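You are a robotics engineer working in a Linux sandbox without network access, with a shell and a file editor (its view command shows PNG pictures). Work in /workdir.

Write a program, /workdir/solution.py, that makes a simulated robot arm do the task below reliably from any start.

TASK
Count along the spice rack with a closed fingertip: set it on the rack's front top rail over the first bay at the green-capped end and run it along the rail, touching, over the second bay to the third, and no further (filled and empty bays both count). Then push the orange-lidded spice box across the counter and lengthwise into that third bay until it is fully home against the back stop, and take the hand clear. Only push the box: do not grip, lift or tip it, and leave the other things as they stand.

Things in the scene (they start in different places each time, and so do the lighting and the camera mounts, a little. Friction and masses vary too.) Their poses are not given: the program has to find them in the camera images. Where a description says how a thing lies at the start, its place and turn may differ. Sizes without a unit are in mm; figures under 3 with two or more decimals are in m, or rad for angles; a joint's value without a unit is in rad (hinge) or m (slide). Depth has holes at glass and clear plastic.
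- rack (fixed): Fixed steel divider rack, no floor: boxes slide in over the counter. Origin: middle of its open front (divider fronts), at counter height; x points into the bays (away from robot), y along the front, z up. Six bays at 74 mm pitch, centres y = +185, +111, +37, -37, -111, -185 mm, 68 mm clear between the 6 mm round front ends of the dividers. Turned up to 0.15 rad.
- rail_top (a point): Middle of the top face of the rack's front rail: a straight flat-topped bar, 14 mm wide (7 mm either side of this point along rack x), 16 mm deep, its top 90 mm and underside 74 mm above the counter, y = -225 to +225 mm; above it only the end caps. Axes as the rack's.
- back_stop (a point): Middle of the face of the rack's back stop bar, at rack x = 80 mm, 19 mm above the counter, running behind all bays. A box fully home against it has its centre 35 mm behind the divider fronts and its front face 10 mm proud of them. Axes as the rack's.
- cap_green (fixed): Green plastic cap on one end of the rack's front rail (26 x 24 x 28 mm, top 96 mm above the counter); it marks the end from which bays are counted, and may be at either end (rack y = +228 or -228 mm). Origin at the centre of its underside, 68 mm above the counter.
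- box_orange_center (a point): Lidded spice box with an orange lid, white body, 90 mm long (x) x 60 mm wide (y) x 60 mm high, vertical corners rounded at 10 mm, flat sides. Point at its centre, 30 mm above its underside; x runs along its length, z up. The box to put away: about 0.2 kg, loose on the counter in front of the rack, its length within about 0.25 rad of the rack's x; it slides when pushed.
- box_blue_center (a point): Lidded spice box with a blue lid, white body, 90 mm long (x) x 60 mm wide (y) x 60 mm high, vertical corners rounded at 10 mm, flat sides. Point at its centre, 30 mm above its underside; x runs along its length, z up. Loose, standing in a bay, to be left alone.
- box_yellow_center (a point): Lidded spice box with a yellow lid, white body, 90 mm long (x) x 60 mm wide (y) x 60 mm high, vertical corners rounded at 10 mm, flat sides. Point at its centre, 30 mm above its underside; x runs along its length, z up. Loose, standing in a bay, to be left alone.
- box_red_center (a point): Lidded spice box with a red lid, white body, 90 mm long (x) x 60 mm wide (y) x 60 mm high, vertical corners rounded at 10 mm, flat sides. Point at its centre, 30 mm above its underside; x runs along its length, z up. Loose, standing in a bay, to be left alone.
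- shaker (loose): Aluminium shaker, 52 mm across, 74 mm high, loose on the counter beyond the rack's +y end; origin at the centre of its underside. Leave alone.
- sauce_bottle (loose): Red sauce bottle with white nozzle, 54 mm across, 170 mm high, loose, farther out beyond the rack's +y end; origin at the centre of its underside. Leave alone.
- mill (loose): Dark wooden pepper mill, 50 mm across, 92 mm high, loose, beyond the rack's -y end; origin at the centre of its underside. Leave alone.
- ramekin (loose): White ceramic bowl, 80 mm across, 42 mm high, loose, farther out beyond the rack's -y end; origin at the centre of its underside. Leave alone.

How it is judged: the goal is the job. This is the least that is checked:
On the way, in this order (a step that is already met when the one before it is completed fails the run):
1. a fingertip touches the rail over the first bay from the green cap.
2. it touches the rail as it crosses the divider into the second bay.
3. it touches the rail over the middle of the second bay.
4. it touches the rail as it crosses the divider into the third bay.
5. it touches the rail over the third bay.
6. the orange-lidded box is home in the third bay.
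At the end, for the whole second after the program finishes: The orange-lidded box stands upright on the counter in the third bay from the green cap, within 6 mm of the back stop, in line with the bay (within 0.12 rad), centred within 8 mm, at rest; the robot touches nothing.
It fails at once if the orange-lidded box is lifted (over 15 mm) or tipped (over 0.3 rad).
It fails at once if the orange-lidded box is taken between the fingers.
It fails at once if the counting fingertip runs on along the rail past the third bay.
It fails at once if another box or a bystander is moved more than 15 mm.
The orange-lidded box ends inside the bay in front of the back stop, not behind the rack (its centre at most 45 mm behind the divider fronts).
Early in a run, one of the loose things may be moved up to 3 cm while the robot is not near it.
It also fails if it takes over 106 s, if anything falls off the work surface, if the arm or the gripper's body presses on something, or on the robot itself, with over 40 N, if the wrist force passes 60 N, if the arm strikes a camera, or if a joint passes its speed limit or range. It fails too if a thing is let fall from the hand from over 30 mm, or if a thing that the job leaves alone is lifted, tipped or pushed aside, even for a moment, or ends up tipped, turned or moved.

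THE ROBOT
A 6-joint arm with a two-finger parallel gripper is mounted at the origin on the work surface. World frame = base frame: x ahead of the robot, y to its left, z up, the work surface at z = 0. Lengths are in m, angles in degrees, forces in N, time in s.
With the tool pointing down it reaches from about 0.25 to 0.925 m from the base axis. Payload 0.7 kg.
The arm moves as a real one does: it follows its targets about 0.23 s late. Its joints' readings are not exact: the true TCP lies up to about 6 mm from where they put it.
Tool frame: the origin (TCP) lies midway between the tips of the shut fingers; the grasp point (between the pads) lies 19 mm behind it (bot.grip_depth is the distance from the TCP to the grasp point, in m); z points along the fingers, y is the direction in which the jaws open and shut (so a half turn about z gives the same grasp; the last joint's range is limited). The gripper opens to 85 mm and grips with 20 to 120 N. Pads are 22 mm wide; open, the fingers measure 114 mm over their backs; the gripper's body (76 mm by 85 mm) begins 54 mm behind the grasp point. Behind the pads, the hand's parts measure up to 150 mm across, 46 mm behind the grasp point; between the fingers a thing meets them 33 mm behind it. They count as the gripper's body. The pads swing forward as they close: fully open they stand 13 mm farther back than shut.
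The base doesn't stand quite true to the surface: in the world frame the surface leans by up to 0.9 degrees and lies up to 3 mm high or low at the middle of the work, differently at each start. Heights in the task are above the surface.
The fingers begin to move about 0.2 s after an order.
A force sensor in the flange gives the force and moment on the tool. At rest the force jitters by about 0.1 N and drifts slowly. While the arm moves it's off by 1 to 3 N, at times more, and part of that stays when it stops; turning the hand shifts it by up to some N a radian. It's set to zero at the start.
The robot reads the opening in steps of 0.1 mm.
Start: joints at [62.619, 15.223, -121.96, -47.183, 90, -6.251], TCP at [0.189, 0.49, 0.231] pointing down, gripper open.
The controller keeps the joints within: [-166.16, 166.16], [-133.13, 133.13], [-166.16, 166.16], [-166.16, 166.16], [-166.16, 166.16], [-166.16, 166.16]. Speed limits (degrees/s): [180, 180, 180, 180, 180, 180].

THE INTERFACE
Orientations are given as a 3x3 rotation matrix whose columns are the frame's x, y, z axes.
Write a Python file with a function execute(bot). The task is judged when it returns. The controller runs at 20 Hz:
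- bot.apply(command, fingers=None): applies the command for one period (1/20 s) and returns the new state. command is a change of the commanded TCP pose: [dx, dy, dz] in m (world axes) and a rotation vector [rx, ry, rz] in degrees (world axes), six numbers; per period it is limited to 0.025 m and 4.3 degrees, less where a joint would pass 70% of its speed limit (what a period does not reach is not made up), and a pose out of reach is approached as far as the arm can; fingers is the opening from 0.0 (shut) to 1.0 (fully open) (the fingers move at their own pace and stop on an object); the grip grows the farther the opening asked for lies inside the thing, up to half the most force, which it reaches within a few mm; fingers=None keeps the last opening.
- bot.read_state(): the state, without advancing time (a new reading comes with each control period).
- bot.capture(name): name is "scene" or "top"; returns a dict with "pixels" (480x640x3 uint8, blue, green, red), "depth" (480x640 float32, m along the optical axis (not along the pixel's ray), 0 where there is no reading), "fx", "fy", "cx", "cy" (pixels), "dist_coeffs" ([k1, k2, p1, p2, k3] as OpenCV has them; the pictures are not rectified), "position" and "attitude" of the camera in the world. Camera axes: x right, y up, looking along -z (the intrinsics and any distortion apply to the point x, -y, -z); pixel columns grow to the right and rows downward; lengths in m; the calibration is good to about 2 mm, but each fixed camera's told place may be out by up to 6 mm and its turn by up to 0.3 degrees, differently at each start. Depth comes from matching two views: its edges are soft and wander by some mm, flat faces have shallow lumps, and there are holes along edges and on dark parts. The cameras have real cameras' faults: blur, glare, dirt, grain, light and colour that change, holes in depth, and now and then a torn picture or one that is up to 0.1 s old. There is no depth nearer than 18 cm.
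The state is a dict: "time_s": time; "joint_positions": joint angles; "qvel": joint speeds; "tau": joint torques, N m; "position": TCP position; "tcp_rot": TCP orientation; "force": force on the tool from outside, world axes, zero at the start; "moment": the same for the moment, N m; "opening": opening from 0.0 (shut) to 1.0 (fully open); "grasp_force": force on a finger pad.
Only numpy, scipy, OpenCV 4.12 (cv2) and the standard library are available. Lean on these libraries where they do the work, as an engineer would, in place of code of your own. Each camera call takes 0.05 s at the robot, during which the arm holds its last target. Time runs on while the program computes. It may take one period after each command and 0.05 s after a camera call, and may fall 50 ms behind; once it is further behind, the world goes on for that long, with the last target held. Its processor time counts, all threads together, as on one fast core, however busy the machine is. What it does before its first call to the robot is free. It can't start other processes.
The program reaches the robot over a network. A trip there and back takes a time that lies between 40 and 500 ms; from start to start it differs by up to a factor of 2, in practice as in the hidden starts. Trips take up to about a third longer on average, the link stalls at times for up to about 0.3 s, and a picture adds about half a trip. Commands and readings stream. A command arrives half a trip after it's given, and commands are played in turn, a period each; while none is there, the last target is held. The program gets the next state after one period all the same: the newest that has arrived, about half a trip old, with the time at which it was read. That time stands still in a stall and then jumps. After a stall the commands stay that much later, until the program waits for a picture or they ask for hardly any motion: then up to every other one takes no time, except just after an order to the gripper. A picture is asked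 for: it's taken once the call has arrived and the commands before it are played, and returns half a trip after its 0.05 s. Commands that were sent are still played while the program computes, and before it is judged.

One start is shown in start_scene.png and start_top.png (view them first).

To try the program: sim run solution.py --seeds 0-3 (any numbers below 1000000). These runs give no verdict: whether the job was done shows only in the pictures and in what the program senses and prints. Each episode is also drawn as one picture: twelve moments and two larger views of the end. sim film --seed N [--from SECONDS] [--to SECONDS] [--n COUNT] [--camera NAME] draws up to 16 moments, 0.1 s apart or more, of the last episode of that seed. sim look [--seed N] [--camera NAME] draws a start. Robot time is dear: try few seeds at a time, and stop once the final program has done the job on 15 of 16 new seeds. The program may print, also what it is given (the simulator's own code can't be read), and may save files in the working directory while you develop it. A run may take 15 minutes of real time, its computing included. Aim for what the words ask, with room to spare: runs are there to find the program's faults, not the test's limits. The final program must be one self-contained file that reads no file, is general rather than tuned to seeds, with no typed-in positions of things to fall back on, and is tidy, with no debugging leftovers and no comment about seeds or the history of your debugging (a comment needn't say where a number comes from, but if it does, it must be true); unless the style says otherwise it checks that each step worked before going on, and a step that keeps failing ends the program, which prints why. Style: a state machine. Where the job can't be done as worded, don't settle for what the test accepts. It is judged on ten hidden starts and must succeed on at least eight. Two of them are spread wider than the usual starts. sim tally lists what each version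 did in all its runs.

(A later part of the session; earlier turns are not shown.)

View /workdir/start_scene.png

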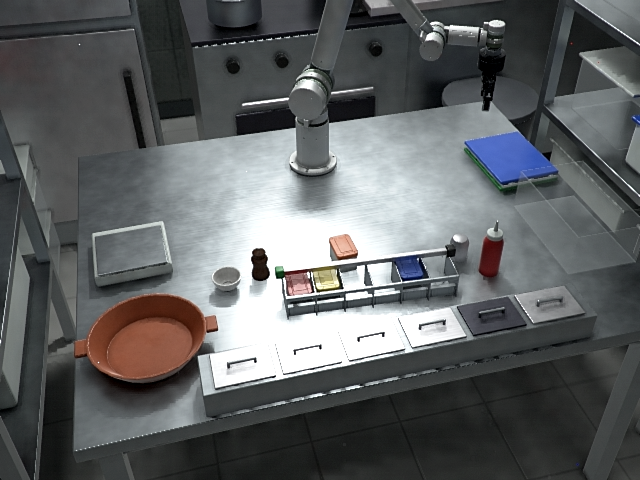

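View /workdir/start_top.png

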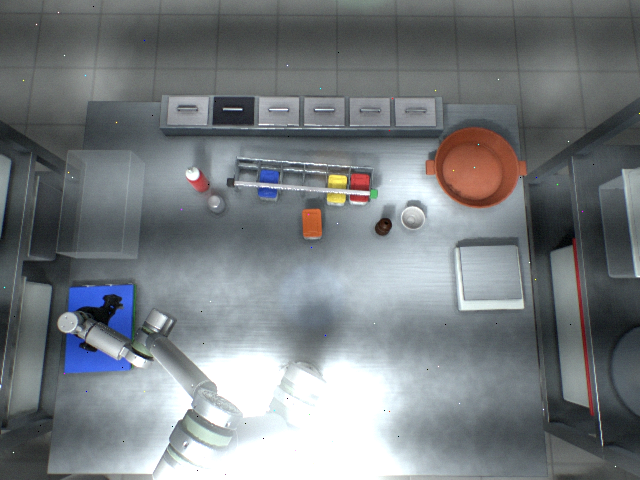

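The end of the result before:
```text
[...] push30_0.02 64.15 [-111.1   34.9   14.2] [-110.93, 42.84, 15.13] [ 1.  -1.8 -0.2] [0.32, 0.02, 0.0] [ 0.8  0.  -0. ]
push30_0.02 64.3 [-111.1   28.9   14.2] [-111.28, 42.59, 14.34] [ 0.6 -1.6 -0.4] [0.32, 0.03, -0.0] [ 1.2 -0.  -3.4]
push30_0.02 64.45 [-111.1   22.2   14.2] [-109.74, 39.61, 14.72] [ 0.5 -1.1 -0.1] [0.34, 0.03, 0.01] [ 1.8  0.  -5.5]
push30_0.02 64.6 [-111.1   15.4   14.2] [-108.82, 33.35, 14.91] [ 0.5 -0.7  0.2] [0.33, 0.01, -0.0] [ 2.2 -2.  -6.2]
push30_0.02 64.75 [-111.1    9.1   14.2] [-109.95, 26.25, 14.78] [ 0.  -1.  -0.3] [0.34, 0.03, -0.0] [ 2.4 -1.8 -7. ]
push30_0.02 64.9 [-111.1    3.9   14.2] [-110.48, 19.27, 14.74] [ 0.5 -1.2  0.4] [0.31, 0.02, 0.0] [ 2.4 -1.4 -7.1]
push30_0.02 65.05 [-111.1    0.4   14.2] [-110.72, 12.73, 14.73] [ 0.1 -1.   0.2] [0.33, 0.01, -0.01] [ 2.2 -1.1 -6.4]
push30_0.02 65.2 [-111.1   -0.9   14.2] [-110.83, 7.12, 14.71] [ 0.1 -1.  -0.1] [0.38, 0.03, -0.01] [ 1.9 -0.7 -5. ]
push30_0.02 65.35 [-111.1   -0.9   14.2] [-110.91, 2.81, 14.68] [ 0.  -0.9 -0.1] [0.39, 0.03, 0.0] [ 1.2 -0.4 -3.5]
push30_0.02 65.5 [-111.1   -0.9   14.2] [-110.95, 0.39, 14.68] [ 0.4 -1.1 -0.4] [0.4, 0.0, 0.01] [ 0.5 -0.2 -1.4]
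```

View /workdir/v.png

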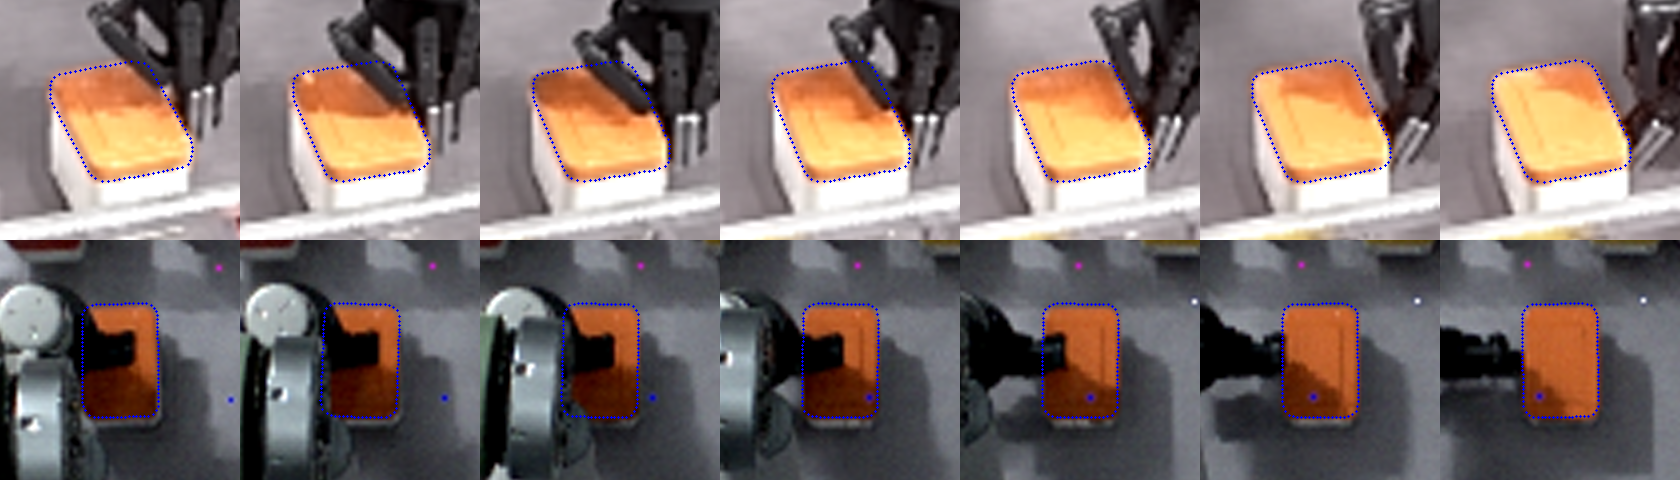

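```bash
cd /workdir; cat > an5.py <<'E'
import pickle,numpy as np
from scipy.optimize import least_squares
from scipy.spatial.transform import Rotation as R
np.set_printoptions(suppress=True,precision=3,linewidth=200)
log=pickle.load(open('exp2.pkl','rb'))[0]
for t in dict.fromkeys(l[0] for l in log):
    print(t,np.array([s['grasp_force'] for a,p,s in log if a==t])[-40::5])
S=[s for t,p,s in log[::8]]+[s for p,s in pickle.load(open('exp1.pkl','rb'))[0][::8]]
def fk(q,w):
    q=np.radians(q);h,a,b,o,c,d=w
    ry=lambda x:R.from_euler('y',x).as_matrix();z=np.array([0,0,1.])
    R1=R.from_euler('z',q[0]).as_matrix();a2=q[1];a3=q[1]-q[2];a4=a3+q[3]
    return R1,a2,a3,a4
# planar model: wrist point = tcp - d*tool_z
def res(w,S=S):
    h,a,b,o,c,d=w;r=[]
    for s in S:
        q=np.radians(s['joint_positions']);p=R.from_euler('z',-q[0]).apply(s['position']-d*s['tcp_rot'][:,2])
        a2=q[1];a3=q[1]-q[2];a4=a3+q[3]
        r+=[p[0]-a*np.sin(a2)-b*np.sin(a3)-c*np.sin(a4),p[1]-o,p[2]-h-a*np.cos(a2)-b*np.cos(a3)-c*np.cos(a4)]
    return r
f=least_squares(res,[.2,.4,.4,.05,.08,.25]);print(f.x,np.std(f.fun));h,a,b,o,c,d=f.x
for lean in(0,15,28):
  for x in(.25,.28,.32,.36,.40,.45):
    l=np.radians(lean);z=.013 if lean else .035
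    px=np.sqrt(max((x-d*np.sin(l))**2-o*o,0));pz=z+d*np.cos(l);a4=np.pi/2-l
    g=least_squares(lambda q:[px-a*np.sin(q[0])-b*np.sin(q[1])-c*np.sin(a4),pz-h-a*np.cos(q[0])-b*np.cos(q[1])-c*np.cos(a4)],[.7,3.3]).x
    print(lean,x,np.degrees([g[0],g[0]-g[1],a4-g[1]]).round(0),'j4 axis r,z',round(px-c*np.sin(a4),3),round(pz-c*np.cos(a4),3))
E
python3 an5.py
```

```text
 [0.    0.    0.    0.191 0.    0.    0.    0.196]
down0 [0.    0.    0.    0.    0.    0.    4.128 6.197]
slide0 [4.695 4.67  4.642 4.619 4.603 4.562 4.561 4.531]
down35 [0.    0.    0.    0.    0.    0.885 3.647 5.419]
slide35 [4.631 4.64  4.67  4.735 4.828 4.967 5.161 5.352]
push0_0.04 [0.    0.    0.    0.    0.    0.194 0.176 0.176]
push0_0.03 [0.    0.    0.    0.    0.    0.245 0.249 0.253]
push0_0.02 [0.    0.    0.    0.    0.201 0.53  0.653 0.728]
push10_0.02 [0.    0.    0.    0.    0.    0.188 0.19  0.194]
push20_0.02 [0.    0.    0.    0.    0.    0.033 0.185 0.185]
push30_0.02 [0.    0.    0.    0.    0.    0.    0.229 0.172]
push40_0.02 [0.    0.    0.    0.    0.    0.    0.206 0.19 ]
[0.255 0.461 0.344 0.057 0.167 0.216] 1.5112546101459353e-11
0 0.25 [  93. -180. -183.] j4 axis r,z 0.076 0.251
0 0.28 [  92. -180. -182.] j4 axis r,z 0.107 0.251
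0 0.32 [  60. -167. -137.] j4 axis r,z 0.148 0.251
0 0.36 [  49. -159. -118.] j4 axis r,z 0.188 0.251
0 0.4 [  45. -151. -106.] j4 axis r,z 0.229 0.251
0 0.45 [  43. -143.  -96.] j4 axis r,z 0.279 0.251
15 0.25 [ 163. -180. -268.] j4 axis r,z 0.024 0.178
15 0.28 [ 144. -180. -249.] j4 axis r,z 0.055 0.178
15 0.32 [ 144. -186. -255.] j4 axis r,z 0.096 0.178
15 0.36 [  84. -165. -174.] j4 axis r,z 0.137 0.178
15 0.4 [  71. -158. -153.] j4 axis r,z 0.178 0.178
15 0.45 [  62. -149. -136.] j4 axis r,z 0.228 0.178
28 0.25 [ 207. -188. -333.] j4 axis r,z -0.01 0.125
28 0.28 [ 147. -171. -257.] j4 axis r,z 0.022 0.125
28 0.32 [ 124. -168. -229.] j4 axis r,z 0.063 0.125
28 0.36 [ 104. -163. -204.] j4 axis r,z 0.105 0.125
28 0.4 [  89. -157. -184.] j4 axis r,z 0.145 0.125
28 0.45 [  77. -150. -165.] j4 axis r,z 0.196 0.125
```

```bash
cd /workdir; cat > solution.py <<'E'
"""Count three bays along the spice rack's rail, then push the orange-lidded box home into the third.

The top camera measures the rack and the box while the arm is parked. The scene camera, registered
to it on the box's lid, follows the box between push strokes. The box is pushed with the flat back
of one shut finger: first on a long side until it is in line with the bay, then on its end.

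Lengths are in m and angles in rad. A box pose is (x, y, yaw) in the rack's frame.
"""
from collections import Counter
from enum import Enum, auto

import cv2
import numpy as np
from scipy import ndimage
from scipy.optimize import least_squares
from scipy.spatial.transform import Rotation

# Rack and box.
FIRST_BAY_Y = 0.185
THIRD_BAY_Y = 0.037
RAIL_X = 0.009
RAIL_TOP = 0.090
RAIL_BOTTOM = 0.074
CAP_Y = 0.228
CAP_HALF = np.array([0.013, 0.012])
CAP_HEIGHTS = (0.068, 0.096)
CAP_MIDDLE = np.mean(CAP_HEIGHTS)
BOX_HALF = np.array([0.045, 0.030])
BOX_CORNER = 0.010
BOX_TOP = 0.060
LID_HEIGHTS = (0.050, BOX_TOP)
HOME_X = 0.035

# Hand. The shut hand's profile is its half width along the jaws against the distance behind the tip.
PROFILE_WIDTH = np.array([0.008, 0.0145, 0.022, 0.031, 0.063])
PROFILE_DEPTH = np.array([0.0, 0.005, 0.040, 0.047, 0.086])
PAD_HALF = 0.010
LINK_HALF = 0.016
WRIST_TO_TIP = 0.216
WRIST_MIN_RADIUS = 0.37  # nearer the base than this, the elbow folds close to its limit

# Motion.
PERIOD = 0.05
DEADLINE = 99.0
TRAVEL_HEIGHT = 0.22
HOP_HEIGHT = 0.085
BUMP_FORCE = 12.0

# Counting.
RAIL_LEAN = np.radians(25)
RAIL_HEIGHT_DOUBT = 0.011
RAIL_FORCE = 10.0
RAIL_SPEED = 0.019
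RAIL_GAIN = 7e-6  # m per period for each N of force error

# Pushing.
PUSH_HEIGHT = 0.035
STAND_OFF = 0.008
LANE_X = -0.108  # the box is steered towards this distance from the rack while it goes sideways
GATE_X = -0.056  # the box's nose is about to meet the dividers
UPRIGHT_LIMIT_X = HOME_X - 0.028  # any deeper, the upright hand's links come close to the rail
STEER_GAIN = 0.001  # finger offset = gain * yaw / stroke
TURN_RATE = 10.0  # rad the box can be turned per m pushed
SEAT_LEAN = np.radians(25)
SEAT_HEIGHT = 0.022
SEAT_FORCE = 5.0

MAX_FAILURES = 3


class StepFailed(Exception):
    """A step did not have the effect it should have had."""


# ---------------------------------------------------------------- geometry

def turn(angle):
    """Planar rotation matrix."""
    c, s = np.cos(angle), np.sin(angle)
    return np.array([[c, -s], [s, c]])


class Frame:
    """A frame on the counter, with z along the counter's normal."""

    def __init__(self, origin, axes):
        self.origin, self.axes = np.array(origin, float), axes

    def world(self, points):
        return self.origin + np.asarray(points) @ self.axes.T

    def local(self, points):
        return (np.asarray(points) - self.origin) @ self.axes

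    def moved(self, x=0.0, y=0.0, yaw=0.0, z=0.0):
        return Frame(self.world([x, y, z]), self.axes @ Rotation.from_rotvec([0, 0, yaw]).as_matrix())


def prism(half, corner, heights):
    """Vertices of an upright prism over a rounded rectangle."""
    arcs = []
    for quarter, signs in enumerate([(1, 1), (-1, 1), (-1, -1), (1, -1)]):
        angles = (quarter + np.linspace(0, 1, 4)) * np.pi / 2
        arcs.append((half - corner) * signs + corner * np.c_[np.cos(angles), np.sin(angles)])
    return np.array([(x, y, z) for z in heights for x, y in np.vstack(arcs)])


LID = prism(BOX_HALF, BOX_CORNER, LID_HEIGHTS)
CAP = prism(CAP_HALF, 0.002, CAP_HEIGHTS)


def hand_axes(rack, heading, lean):
    """Tool orientation with a finger's back facing the heading and the hand leaning away from it."""
    upright = np.array([[0, 1, 0], [1, 0, 0], [0, 0, -1.0]])
    axes = rack.axes @ Rotation.from_euler("ZY", [heading, -lean]).as_matrix() @ upright
    # Of the two equivalent half turns, take the one that keeps the last joint well inside its range.
    return axes if axes[:, 0] @ (rack.axes @ [1, 1, 0]) > 0 else axes * [-1, -1, 1]


def finger_reach(lean, height):
    """How far ahead of the TCP the finger's back meets the box."""
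    depth = np.linspace(0, PROFILE_DEPTH[-1], 87)
    ahead, up = turn(lean) @ [np.interp(depth, PROFILE_DEPTH, PROFILE_WIDTH), depth]
    return ahead[height + up <= BOX_TOP].max()


# ---------------------------------------------------------------- vision

class View:
    """The median of a few pictures from one camera, and that camera's geometry."""

    def __init__(self, *shots):
        shot = shots[0]
        pixels = np.median([s["pixels"] for s in shots], axis=0) if len(shots) > 1 else shot["pixels"]
        self.blue, self.green, self.red = cv2.split(pixels.astype(np.float32))
        self.warmth = (self.red - self.blue) * np.sqrt(200 / (self.red + 20))
        self.depths = np.array([s["depth"] for s in shots])
        self.matrix = np.array([[shot["fx"], 0, shot["cx"]], [0, shot["fy"], shot["cy"]], [0, 0, 1.0]])
        self.distortion = np.asarray(shot["dist_coeffs"], float)
        self.position = np.asarray(shot["position"], float)
        self.axes = np.asarray(shot["attitude"], float) * [1, -1, -1]

    def project(self, points):
        seen = (np.reshape(points, (-1, 3)) - self.position) @ self.axes
        pixels = cv2.projectPoints(seen, np.zeros(3), np.zeros(3), self.matrix, self.distortion)[0]
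        return pixels.reshape(*np.shape(points)[:-1], 2)

    def rays(self, pixels):
        flat = cv2.undistortPoints(np.reshape(pixels, (-1, 1, 2)).astype(float), self.matrix, self.distortion)
        return np.c_[flat[:, 0], np.ones(len(flat))] @ self.axes.T

    def at_height(self, pixel, frame, height):
        """Where a pixel's ray crosses a height above the counter, as xy in the frame."""
        eye, ray = frame.local(self.position), self.rays(pixel)[0] @ frame.axes
        return eye[:2] + ray[:2] * (height - eye[2]) / ray[2]

    def cloud(self):
        """World point of every pixel, NaN where there is no depth."""
        count = (self.depths > 0).sum(axis=0)
        depth = np.where(count > 0, self.depths.sum(axis=0) / np.maximum(count, 1), np.nan)
        rows, cols = np.indices(depth.shape)
        return self.position + self.rays(np.dstack([cols, rows])).reshape(*depth.shape, 3) * depth[..., None]


def sample(image, pixels):
    return ndimage.map_coordinates(image, [pixels[..., 1], pixels[..., 0]], order=1, mode="nearest")


def find_counter(view):
    """The counter's frame, and every pixel's world point.

    The depth's scale is less certain than the counter's height, so it is set to put the middle of
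    the work at z = 0.
    """
    cloud = view.cloud()
    middle = np.array([0.55, 0.0, 0.0])
    near = cloud[::4, ::4].reshape(-1, 3) - middle
    near = near[(abs(near) < [0.3, 0.45, 0.04]).all(axis=1)]
    if len(near) < 300:
        raise StepFailed("the counter is not in view")
    terms = np.c_[near[:, :2], np.ones(len(near))]
    slope_x, slope_y, level = least_squares(lambda w: terms @ w - near[:, 2], np.zeros(3),
                                            loss="cauchy", f_scale=0.004).x
    counter = Frame(middle, Rotation.from_rotvec([slope_y, -slope_x, 0.0]).as_matrix())
    return counter, view.position + (cloud - view.position) * view.position[2] / (view.position[2] - level)


def silhouette(view, frame, solid):
    """Points along a convex solid's silhouette, a pixel apart, and their outward directions in the picture."""
    pixels = view.project(frame.world(solid))
    hull = cv2.convexHull(pixels.astype(np.float32), returnPoints=False)[:, 0]
    points, normals = [], []
    for a, b in zip(hull, np.roll(hull, -1)):
        edge = pixels[b] - pixels[a]
        length = np.linalg.norm(edge)
        count = round(length)
        for index in range(count):
            points.append(solid[a] + (index + 0.5) / count * (solid[b] - solid[a]))
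            normals.append(np.array([edge[1], -edge[0]]) / length)
    return np.array(points), np.array(normals)


def fit_solid(view, score, frame, solid, pose, hidden=None):
    """Fits a solid's (x, y, yaw) to the edges where the score image falls off.

    Returns the pose and the share of the silhouette that lies on such an edge.
    """
    for reach in (3.0, 2.0, 2.0):
        points, normals = silhouette(view, frame.moved(*pose), solid)
        placed = frame.moved(*pose).world(points)
        pixels = view.project(placed)
        steps = np.arange(-reach - 1, reach + 1.01, 0.25)
        profiles = sample(score, pixels[:, None] + normals[:, None] * steps[:, None])
        falls = -ndimage.gaussian_filter1d(profiles, 2.5, axis=1, order=1, mode="nearest")[:, 4:-4]
        strength = falls.max(axis=1)
        weights = np.clip(falls - 0.6 * strength[:, None], 0, None) + 1e-9
        edges = pixels + normals * (weights @ steps[4:-4] / weights.sum(axis=1))[:, None]
        keep = strength > max(0.25 * np.percentile(strength, 75), 0.7)
        if hidden is not None:
            keep &= ~hidden(placed)
        if keep.sum() < 10:
            return pose, 0.0

        def misfit(guess):
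            """Edge distances, less a common swell that stands for blur and glare and is kept small."""
            model, swell = view.project(frame.moved(*guess[:3]).world(points[keep])), guess[3]
            return np.r_[((model - edges[keep]) * normals[keep]).sum(axis=1) + swell, np.full(8, swell)]

        fit = least_squares(misfit, [*pose, 0.0], x_scale=[0.001, 0.001, 0.03, 0.3],
                            loss="cauchy", f_scale=0.5, xtol=1e-4, ftol=1e-4)
        pose = fit.x[:3]
    return pose, (abs(fit.fun[:-8]) < 0.8).sum() / len(points)


def trace_rail(view, counter, height, cap):
    """The rail that best fits the height image from a cap: its score, the rack's yaw and the cap's end."""
    yaws = np.arange(-0.4, 0.4, 0.005)
    along = np.linspace(0.02, 2 * CAP_Y, 60)
    found = []
    for end in (1, -1):
        xy = cap - end * np.c_[-np.sin(yaws), np.cos(yaws)][:, None] * along[:, None]
        pixels = view.project(counter.world(np.dstack([xy, np.full(xy.shape[:2], CAP_MIDDLE)])))
        scores = np.exp(-((sample(height, pixels) - RAIL_TOP) / 0.02) ** 2).mean(axis=1)
        scores = ndimage.gaussian_filter1d(scores, 2)
        found.append((scores.max(), yaws[scores.argmax()], end))
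    return max(found)


def find_rack(view, counter, cloud):
    """The rack's frame, from the rail's two end caps, and the sign of rack y at the green one."""
    height = cv2.dilate(np.nan_to_num(counter.local(cloud)[..., 2]).astype(np.float32), np.ones((3, 3)))
    greenness = view.green - np.maximum(view.red, view.blue)
    smooth = cv2.GaussianBlur(greenness, (0, 0), 2.5)
    peaks = (smooth == ndimage.maximum_filter(smooth, 15)) & (smooth > np.median(smooth) + 8)
    rows, cols = np.nonzero(peaks & (abs(height - RAIL_TOP) < 0.03))
    for index in np.argsort(-smooth[rows, cols])[:5]:
        green_cap = view.at_height([cols[index], rows[index]], counter, CAP_MIDDLE)
        score, yaw, end = trace_rail(view, counter, height, green_cap)
        if score > 0.65:
            break
    else:
        raise StepFailed("no rail with a green cap is in view")
    green_cap, green_match = fit_solid(view, greenness, counter, CAP, [*green_cap, yaw])
    darkness = -np.sqrt(200 * np.max([view.blue, view.green, view.red], axis=0))
    far_end = green_cap[:2] - turn(yaw) @ [0, 2 * end * CAP_Y]
    black_cap, black_match = fit_solid(view, darkness, counter, CAP, [*far_end, yaw])
    span = end * (green_cap - black_cap)[:2]
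    if min(green_match, black_match) < 0.4 or abs(np.linalg.norm(span) - 2 * CAP_Y) > 0.008:
        raise StepFailed("the rail's end caps are not clear in the picture")
    return counter.moved(*(green_cap + black_cap)[:2] / 2, np.arctan2(-span[0], span[1])).moved(-RAIL_X), end


def guess_box(view, rack, centre, reach):
    """Coarse pose of the warm-coloured lid within reach of a centre, by template matching."""
    cell, margin = 0.002, 32
    xs, ys = (c + np.arange(-r - margin * cell, r + margin * cell, cell) for c, r in zip(centre, reach))
    grid = np.dstack([*np.meshgrid(xs, ys, indexing="ij"), np.full((len(xs), len(ys)), np.mean(LID_HEIGHTS))])
    warmth = sample(view.warmth, view.project(rack.world(grid)))
    warmth = np.clip(warmth - np.percentile(warmth, 30), 0, 50).astype(np.float32)
    offsets = (np.dstack(np.indices((2 * margin + 1, 2 * margin + 1))) - margin) * cell
    found = []
    for yaw in np.arange(-0.6, 0.61, 0.05):
        beyond = (abs(offsets @ turn(yaw)) - BOX_HALF).max(axis=2)
        template = np.select([beyond < 0, beyond < 0.010], [1.0, -1.0]).astype(np.float32)
        _, score, _, (col, row) = cv2.minMaxLoc(cv2.matchTemplate(warmth, template, cv2.TM_CCORR))
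        found.append((score, xs[row + margin], ys[col + margin], yaw))
    return np.array(max(found)[1:])


def find_box(view, rack, centre, reach):
    """The pose of the orange lid within reach of a centre."""
    eye = rack.local(view.position)

    def behind_rail(points):
        points = rack.local(points)
        sight = eye - points
        x = points[:, :1] + sight[:, :1] * ([RAIL_TOP, RAIL_BOTTOM] - points[:, 2:]) / sight[:, 2:]
        return (x.max(axis=1) > RAIL_X - 0.013) & (x.min(axis=1) < RAIL_X + 0.013)

    pose, match = fit_solid(view, view.warmth, rack, LID, guess_box(view, rack, centre, reach), behind_rail)
    if match < 0.4:
        raise StepFailed("the orange lid is not clear in the picture")
    return pose


def find_bystanders(rack, cloud):
    """Points (rack frame) on the things that stand in front of the rack's ends."""
    x, y, z = np.moveaxis(rack.local(cloud), 2, 0)
    mask = (x > -0.25) & (x < -0.025) & (abs(y) > 0.2) & (abs(y) < 0.4) & (z > 0.045) & (z < 0.12)
    mask = ndimage.binary_opening(mask, np.ones((3, 3)))
    return np.c_[x[mask], y[mask], z[mask]]


def same_pose(a, b):
    return np.linalg.norm(a[:2] - b[:2]) < 0.002 and abs(a[2] - b[2]) < 0.03


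# ---------------------------------------------------------------- motion

class Arm:
    """Keeps the commanded pose and moves it, with the fingers shut."""

    def __init__(self, bot):
        self.bot = bot
        self.state = bot.read_state()
        self.point = np.array(self.state["position"])
        self.axes = np.array(self.state["tcp_rot"])
        self.fresh = True

    def step(self, point, axes=None):
        axes = self.axes if axes is None else axes
        spin = Rotation.from_matrix(axes @ self.axes.T).as_rotvec(degrees=True)
        state = self.bot.apply(np.r_[point - self.point, spin], fingers=0.0)
        self.fresh = state["time_s"] > self.state["time_s"]
        self.state, self.point, self.axes = state, point, axes

    def hold(self, seconds):
        for _ in range(round(seconds / PERIOD)):
            self.step(self.point)

    def glide(self, point, axes=None, speed=0.3):
        """A straight move that starts and ends gently; it stops if the hand runs into something."""
        start, start_axes = self.point, self.axes
        spin = Rotation.from_matrix((start_axes if axes is None else axes) @ start_axes.T).as_rotvec()
        distance = np.linalg.norm(point - start)
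        seconds = max(1.5 * distance / speed, 1.5 * np.linalg.norm(spin) / 1.3, np.sqrt(distance / 0.25))
        limit = np.linalg.norm(self.state["force"]) + BUMP_FORCE
        for t in np.linspace(0, 1, int(seconds / PERIOD) + 2)[1:]:
            share = t * t * (3 - 2 * t)
            self.step(start + share * (point - start), Rotation.from_rotvec(share * spin).as_matrix() @ start_axes)
            if np.linalg.norm(self.state["force"]) > limit:
                self.step(np.array(self.state["position"]))
                raise StepFailed("the hand ran into something")

    def rest_force(self):
        """Lets the arm come to rest and reads the force sensor's offset."""
        self.hold(0.5)
        readings = []
        for _ in range(3):
            self.hold(PERIOD)
            readings.append(self.state["force"])
        return np.mean(readings, axis=0)

    def creep(self, way, distance, speed, zero, force):
        """Moves slowly, and only while readings arrive, until resisted; tells whether it was."""
        while distance > 0:
            if (zero - self.state["force"]) @ way > force:
                return True
            length = min(speed * PERIOD, distance) * self.fresh
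            self.step(self.point + way * length)
            distance -= length
        self.hold(0.5)
        return (zero - self.state["force"]) @ way > force

    def look(self, camera):
        """A picture, taken when the arm has caught up with its target."""
        self.hold(0.35)
        shot = self.bot.capture(camera)
        self.state = self.bot.read_state()
        if np.linalg.norm(self.state["position"] - self.point) > 0.012:
            self.hold(0.6)
            if np.linalg.norm(self.state["position"] - self.point) > 0.012:
                self.point, self.axes = np.array(self.state["position"]), np.array(self.state["tcp_rot"])
                raise StepFailed("the arm did not reach its target")
        return View(shot)


# ---------------------------------------------------------------- the job

class State(Enum):
    SURVEY = auto()
    TOUCH_RAIL = auto()
    RUN_RAIL = auto()
    LOCATE_BOX = auto()
    LINE_UP = auto()
    APPROACH_BAY = auto()
    ENTER_BAY = auto()
    SEAT = auto()
    INSPECT = auto()
    DONE = auto()


class Job:
    """The state machine. Each state's method does its step, checks it and returns the next state."""

    def __init__(self, bot):
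        self.bot = bot
        self.arm = Arm(bot)
        self.parking = (self.arm.point, self.arm.axes)
        self.failures = Counter()
        self.rack = None  # the rack's frame as the arm finds it; contacts refine it
        self.rack_seen = {}  # the rack's frame as each camera sees it
        self.end = 0  # sign of rack y at the green cap
        self.bay_y = 0.0
        self.box = None
        self.bystanders = None
        self.force_zero = None
        self.heading = None  # the direction the finger is set to push in; None while it is off the box
        self.lean = 0.0
        self.touching = False

    def run(self):
        steps = {  # state: (its step, the state to go on from if it fails)
            State.SURVEY: (self.survey, State.SURVEY),
            State.TOUCH_RAIL: (self.touch_rail, State.TOUCH_RAIL),
            State.RUN_RAIL: (self.run_rail, State.TOUCH_RAIL),
            State.LOCATE_BOX: (self.locate_box, State.INSPECT),
            State.LINE_UP: (self.line_up, State.INSPECT),
            State.APPROACH_BAY: (self.approach_bay, State.LINE_UP),
            State.ENTER_BAY: (self.enter_bay, State.INSPECT),
            State.SEAT: (self.seat, State.INSPECT),
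            State.INSPECT: (self.inspect, State.INSPECT),
        }
        state = State.SURVEY
        while state is not State.DONE:
            step, fallback = steps[state]
            try:
                self.check_time()
                state = step()
            except StepFailed as reason:
                print(f"{state.name} failed: {reason}")
                self.failures[state] += 1
                if self.failures[state] >= MAX_FAILURES or self.arm.state["time_s"] > DEADLINE:
                    return self.give_up(state, reason)
                state = fallback
        print("Done: the orange-lidded box is home in the third bay.")

    def give_up(self, state, reason):
        print(f"Stopping in {state.name}: {reason}")
        if self.rack is not None:
            try:
                self.lift(RAIL_TOP + 0.04)
            except StepFailed as trouble:
                print(f"The hand could not be taken clear: {trouble}")
        self.arm.hold(0.3)

    def check_time(self):
        if self.arm.state["time_s"] > DEADLINE:
            raise StepFailed("time is up")

    # States.

    def survey(self):
        """Measures the rack and the box, and registers the scene camera to the top one."""
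        shots = [self.bot.capture(camera) for camera in ("top", "scene", "top", "scene", "top")]
        top = View(*shots[::2])
        counter, cloud = find_counter(top)
        rack, self.end = find_rack(top, counter, cloud)
        self.bay_y = self.end * THIRD_BAY_Y
        self.box = find_box(top, rack, (-0.13, 0.0), (0.08, 0.21))
        first, last = (find_box(View(shot), rack, self.box[:2], (0.01, 0.01)) for shot in shots[::4])
        seen, again = (find_box(View(shot), rack, self.box[:2], (0.045, 0.03)) for shot in shots[1::2])
        if not (same_pose(first, last) and same_pose(seen, again)):
            raise StepFailed("the box moved between pictures")
        shift = (seen - self.box)[:2]
        self.rack_seen = {"top": rack, "scene": rack.moved(*shift)}
        # The scene camera is farther off and looks at a slant, so it counts for less, above all in x.
        self.rack = rack.moved(*shift * [0.15, 0.35])
        self.bystanders = find_bystanders(rack, cloud)
        return State.TOUCH_RAIL

    def touch_rail(self):
        """Sets the fingertip on the rail over the first bay, the hand leaning the way it will go."""
        spot = [RAIL_X, self.end * FIRST_BAY_Y]
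        up = self.rack.axes[:, 2]
        resting = RAIL_TOP + PROFILE_WIDTH[0] * np.sin(RAIL_LEAN)
        self.lift(RAIL_TOP + 0.04)
        over = self.rack.world([*spot, self.rack.local(self.arm.point)[2]])
        self.arm.glide(over, hand_axes(self.rack, self.end * np.pi / 2, RAIL_LEAN), speed=0.4)
        self.arm.glide(self.rack.world([*spot, resting + RAIL_HEIGHT_DOUBT]), speed=0.2)
        self.force_zero = self.arm.rest_force()
        if self.arm.state["opening"] > 0.03:
            raise StepFailed("the fingers did not shut")
        if not self.arm.creep(-up, 2 * RAIL_HEIGHT_DOUBT + 0.003, 0.003, self.force_zero, 2.0):
            self.rack = self.rack.moved(0.014 * (-2) ** self.failures[State.TOUCH_RAIL])
            raise StepFailed("the fingertip missed the rail")
        self.arm.hold(0.4)
        self.rack = self.rack.moved(z=self.rack.local(self.arm.state["position"])[2] - resting)
        return State.RUN_RAIL

    def run_rail(self):
        """Draws the fingertip along the rail to the middle of the third bay, pressing evenly."""
        up, way = self.rack.axes[:, 2], -self.end * self.rack.axes[:, 1]
        left, speed, forces = FIRST_BAY_Y - THIRD_BAY_Y, 0.0, []
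        while left > 0 or speed > 0:
            self.check_time()
            if not self.arm.fresh:
                self.arm.hold(PERIOD)
                continue
            force = (self.arm.state["force"] - self.force_zero) @ up
            if np.linalg.norm(self.arm.state["force"] - self.force_zero) > 4 * RAIL_FORCE:
                raise StepFailed("the fingertip caught on the rail")
            if forces or force > 0.7 * RAIL_FORCE:
                forces.append(force)
                speed = min(speed + 0.002, RAIL_SPEED, np.sqrt(0.06 * left))
            length = min(speed * PERIOD, left)
            left -= length
            self.arm.step(self.arm.point + way * length + up * (force - RAIL_FORCE) * RAIL_GAIN)
        self.arm.hold(0.5)
        forces.append((self.arm.state["force"] - self.force_zero) @ up)
        if min(forces) < 2.0:
            raise StepFailed("the fingertip lost the rail")
        if abs(self.rack.local(self.arm.state["position"])[1] - self.bay_y) > 0.02:
            raise StepFailed("the fingertip did not arrive over the third bay")
        return State.LOCATE_BOX

    def locate_box(self):
        """Looks again from over the box, as the loose things may have been moved meanwhile."""
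        self.lift(RAIL_TOP + 0.03)
        self.arm.glide(self.rack.world([LANE_X, self.bay_y, 0.15]), hand_axes(self.rack, np.pi / 2, 0.0))
        self.track(self.box[:2], 0.045)
        _, cloud = find_counter(View(self.bot.capture("top")))
        self.bystanders = np.vstack([self.bystanders, find_bystanders(self.rack_seen["top"], cloud)])
        return State.LINE_UP

    def line_up(self):
        """Pushes the box sideways until it stands square in front of the bay."""
        for _ in range(16):
            x, y, yaw = self.box
            if abs(y - self.bay_y) < 0.0025 and abs(yaw) < 0.07:
                return State.APPROACH_BAY
            # Turning the box takes distance: if too little is left, go half of it past and come back.
            turning = max(abs(yaw) - 0.04, 0.0) / TURN_RATE
            sign = np.sign(self.heading or self.bay_y - y) or 1.0
            for sign in (sign, -sign):
                ahead = sign * (self.bay_y - y)
                length = max(ahead, (ahead + turning) / 2)
                if length > 0.001:
                    break
            length = min(length, 0.025 if abs(yaw) > 0.06 else 0.04)
            drift = np.clip((LANE_X - x) / max(ahead, 0.05), -0.2, 0.2)
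            self.stroke(sign * np.pi / 2, length, -sign * drift)
        raise StepFailed("the box did not come into line with the bay")

    def approach_bay(self):
        """Pushes the box on its end up to the dividers, checking that its nose stays on the bay."""
        for _ in range(10):
            x, y, yaw = self.box
            if abs(y + BOX_HALF[0] * yaw - self.bay_y) > 0.0065 or abs(yaw) > 0.14:
                raise StepFailed("the box strayed from the bay's line")
            if x > GATE_X - 0.004 and self.heading == 0.0 and self.touching:
                return State.ENTER_BAY
            length = np.clip(GATE_X - x, 0.003, 0.022)
            self.stroke(0.0, length, np.clip((self.bay_y - y) / max(length, 0.015), -0.12, 0.12))
        raise StepFailed("the box did not reach the bay")

    def enter_bay(self):
        """Pushes the box in between the dividers, slowly enough to stop if it jams."""
        target = np.array([UPRIGHT_LIMIT_X, self.bay_y, 0.0])
        path = self.rack.axes @ [*(target - self.box)[:2], 0.0]
        length = np.linalg.norm(path)
        if self.arm.creep(path / length, length, 0.010, self.arm.state["force"], SEAT_FORCE):
            raise StepFailed("the box jammed between the dividers")
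        self.box = target
        return State.SEAT

    def seat(self):
        """Leans the hand back, clear of the rail, and pushes until the back stop resists."""
        way = self.rack.axes[:, 0]
        behind = BOX_HALF[0] + finger_reach(SEAT_LEAN, SEAT_HEIGHT)
        start = np.array([self.box[0] - behind, self.bay_y, SEAT_HEIGHT])
        self.set_finger(0.0, SEAT_LEAN, start)
        zero = self.arm.rest_force()
        self.arm.glide(self.rack.world([max(HOME_X - 0.016 - behind, start[0] - 0.004), *start[1:]]), speed=0.025)
        if not self.arm.creep(way, 0.032, 0.005, zero, SEAT_FORCE):
            raise StepFailed("the back stop was not felt")
        self.arm.hold(0.2)
        if self.rack.local(self.arm.state["position"])[0] + behind < HOME_X - 0.012:
            raise StepFailed("the box stopped short of the back stop")
        self.box = np.array([HOME_X, self.bay_y, 0.0])
        return State.INSPECT

    def inspect(self):
        """Takes the hand clear, measures the box from above and decides what is left to do."""
        self.lift(TRAVEL_HEIGHT)
        self.arm.glide(*self.parking, speed=0.45)
        in_bay = self.box[0] > GATE_X - 0.01
        centre, reach = ((-0.01, self.bay_y), (0.07, 0.02)) if in_bay else ((-0.13, 0.0), (0.08, 0.21))
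        self.box = find_box(self.arm.look("top"), self.rack_seen["top"], centre, reach)
        x, y, yaw = self.box
        if x > HOME_X - 0.004 and abs(y - self.bay_y) < 0.007 and abs(yaw) < 0.11:
            return State.DONE
        print(f"The box is {1000 * (HOME_X - x):.0f} mm short of home; pushing again.")
        return State.SEAT if x > -BOX_HALF[0] + 0.015 else State.LINE_UP

    # Moves shared by the states.

    def lift(self, height):
        """Backs the finger off the box, if it is at it, and raises it to at least a height."""
        point = self.rack.local(self.arm.point)
        if self.heading is not None:
            point[:2] -= turn(self.heading)[:, 0] * (0.035 if point[0] > -0.07 and self.heading == 0.0 else 0.005)
            self.heading, self.touching = None, False
            self.arm.glide(self.rack.world(point), speed=0.12)
        if point[2] < height:
            self.arm.glide(self.rack.world([*point[:2], height]))

    def set_finger(self, heading, lean, contact):
        """Brings the finger to just short of a contact point (rack frame) without dragging on the box."""
        way = np.array([*turn(heading)[:, 0], 0.0])
        axes = hand_axes(self.rack, heading, lean)
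        if heading != self.heading:
            self.lift(HOP_HEIGHT)
            start = contact - STAND_OFF * way
            self.arm.glide(self.rack.world([*start[:2], self.rack.local(self.arm.point)[2]]), axes)
            self.heading = heading
            self.arm.glide(self.rack.world(start), speed=0.12)
        else:
            back = 0.004 + 0.02 * abs(lean - self.lean)
            self.arm.glide(self.arm.point - self.rack.axes @ way * back, speed=0.06)
            self.arm.glide(self.rack.world(contact - back * way), axes, speed=0.06)
        self.lean = lean

    def contact_point(self, heading, offset, lean):
        """Where the TCP is (rack frame) when the finger meets the box, offset to the left of its centre."""
        depth, yaw = BOX_HALF[1 if heading else 0], self.box[2]
        face = (depth + offset * np.sin(yaw) + PAD_HALF * abs(np.sin(yaw))) / np.cos(yaw)
        xy = self.box[:2] + turn(heading) @ [-face - finger_reach(lean, PUSH_HEIGHT), offset]
        return np.array([*xy, PUSH_HEIGHT])

    def clearance(self, point):
        """Room between the bystanders and the upright hand at a point, jaws along the rack."""
        apart = self.bystanders - point
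        width = np.interp(apart[:, 2] + 0.005, PROFILE_DEPTH, PROFILE_WIDTH)
        gaps = np.maximum(abs(apart[:, 0]) - LINK_HALF, abs(apart[:, 1]) - width - STAND_OFF)
        return gaps.min(initial=1.0)

    def choose_offset(self, heading, length, drift):
        """The finger's place along the box's face: in line with the push, shifted to turn the box square."""
        depth, half = BOX_HALF[::-1] if heading else BOX_HALF
        limit = half - BOX_CORNER - PAD_HALF - 0.002
        wanted = np.clip(STEER_GAIN * self.box[2] / max(length, 0.012) - drift * depth, -limit, limit)
        if not heading:
            return wanted
        options = []
        for offset in np.r_[wanted, np.linspace(-limit, limit, 13)]:
            point = self.contact_point(heading, offset, 0.0)
            room = min(self.clearance(point), -0.04 - point[0])
            options.append((min(room, 0.010) - 0.2 * abs(offset - wanted), room, offset))
        _, room, offset = max(options)
        if room < -0.002:
            raise StepFailed("there is no room for the hand beside the box")
        return offset

    def stroke(self, heading, length, drift):
        """Pushes the box a length along a heading, drifting left by a share of that, and looks at the result."""
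        self.check_time()
        way, left = turn(heading).T
        offset = self.choose_offset(heading, length, drift)
        lean = 0.0
        if not heading:
            radius = np.linalg.norm(self.rack.world(self.contact_point(heading, offset, 0.0))[:2]) - STAND_OFF
            lean = -np.arcsin(np.clip((WRIST_MIN_RADIUS - radius) / WRIST_TO_TIP, 0.0, 0.35))
        held_offset = (self.rack.local(self.arm.point)[:2] - self.box[:2]) @ left
        if heading != self.heading:
            length = max(length - 0.005, 0.0)  # the face may be nearer than the cameras say
        elif not self.touching:
            length = max(length, 0.005)
        if heading != self.heading or abs(offset - held_offset) > 0.004 or abs(lean - self.lean) > 0.02:
            self.set_finger(heading, lean, self.contact_point(heading, offset, lean))
        else:
            offset = held_offset
        before, shove = self.box, length * (way + drift * left)
        self.arm.glide(self.rack.world(self.contact_point(heading, offset, self.lean) + [*shove, 0.0]), speed=0.045)
        self.track(before[:2] + shove, 0.02)

        # The finger is at the box's face or short of it, which shows where the rack is for the arm.
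        self.touching = self.touching or (self.box - before)[:2] @ way > 0.0015
        point = self.rack.local(self.arm.point)
        offset = (point[:2] - self.box[:2]) @ left
        excess = (point - self.contact_point(heading, offset, self.lean))[:2] @ way
        if abs(excess) > 0.025:
            raise StepFailed("the box did not follow the finger")
        if self.touching or excess > 0:
            self.rack = self.rack.moved(*excess * way)

    def track(self, centre, reach):
        """Measures the box with the scene camera, with one more picture if the first is spoilt."""
        try:
            self.box = find_box(self.arm.look("scene"), self.rack_seen["scene"], centre, (reach, reach))
        except StepFailed:
            self.box = find_box(self.arm.look("scene"), self.rack_seen["scene"], centre, (reach, reach))


def execute(bot):
    Job(bot).run()
E
cat > t4.py <<'E'
import pickle,time,glob,numpy as np,solution as S
from solution import *
np.set_printoptions(suppress=True,precision=1,linewidth=200)
of=S.fit_solid
def f(*a,**k):
    r=of(*a,**k);M.append(round(float(r[1]),2));PP.append(r[0]);return r
S.fit_solid=f
for k in range(8):
    d=pickle.load(open(f'data/c{k}.pkl','rb'));M=[];PP=[];t=time.time()
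    v=View(*d['top'][:3]);c,P=find_counter(v);r,e=find_rack(v,c,P);b=find_box(v,r,(-.13,0),(.08,.21));s=find_box(View(d['scene'][0]),r,b[:2],(.045,.03));B=find_bystanders(r,P)
    print(k,r.origin*1e3,round(np.degrees(np.arctan2(r.axes[1,0],r.axes[0,0])),2),e,'span',round(np.linalg.norm((PP[0]-PP[1])[:2])*1e3,1),b*[1e3,1e3,57.3],(s-b)*[1e3,1e3,57.3],M,len(B),B[B[:,1]>0,1].min().round(3),B[B[:,1]<0,1].max().round(3),round(time.time()-t,2))
print([finger_reach(np.radians(l),h).round(4) for l,h in((0,.035),(25,.022),(-15,.035))])
E
python3 t4.py
```

```text
0 [525.1 -67.3  -0.5] -8.59 -1 span 458.4 [-94.1 125.6   4.6] [-17.5   4.6   0.1] [1.0, 1.0, 1.0, 1.0] 299 0.255 -0.264 0.25
1 [548.4 -22.3  -0. ] 1.77 -1 span 457.4 [-106.3   71.6    5.5] [4.6 1.  0.8] [0.97, 0.9, 1.0, 0.96] 363 0.248 -0.267 0.24
2 [535.9  57.9   0.4] 7.77 -1 span 455.0 [-104.3  -58.1   13.8] [ 12.5 -12.1  -0.4] [0.93, 0.97, 0.98, 0.86] 318 0.249 -0.274 0.21
3 [593.2 -95.7  -0.8] -7.07 -1 span 457.6 [-106.8   50.5  -11.2] [-14.5   2.3  -1.1] [0.87, 1.0, 1.0, 1.0] 323 0.266 -0.264 0.22
4 [588.  -26.8  -0.3] -7.49 -1 span 456.3 [-105.1  119.    -7.7] [-16.6   0.6  -0. ] [1.0, 0.97, 1.0, 1.0] 307 0.256 -0.264 0.19
5 [629.9 -30.9  -0.2] -3.63 1 span 456.9 [-112.1  103.3  -14. ] [-4.  -5.7  0.7] [0.94, 0.87, 1.0, 1.0] 334 0.242 -0.255 0.23
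6 [566.3  62.1  -0.2] -1.88 1 span 457.6 [-115.4   95.6   -1.8] [-6.  -3.  -0.1] [0.81, 0.93, 1.0, 1.0] 337 0.254 -0.263 0.23
7 [603.7   4.7   0.7] -4.33 -1 span 458.0 [-105.7  108.5    0.5] [-13.4   9.6  -0.7] [0.97, 0.91, 1.0, 1.0] 336 0.252 -0.263 0.22
[np.float64(0.0186), np.float64(0.011), np.float64(0.0274)]
```

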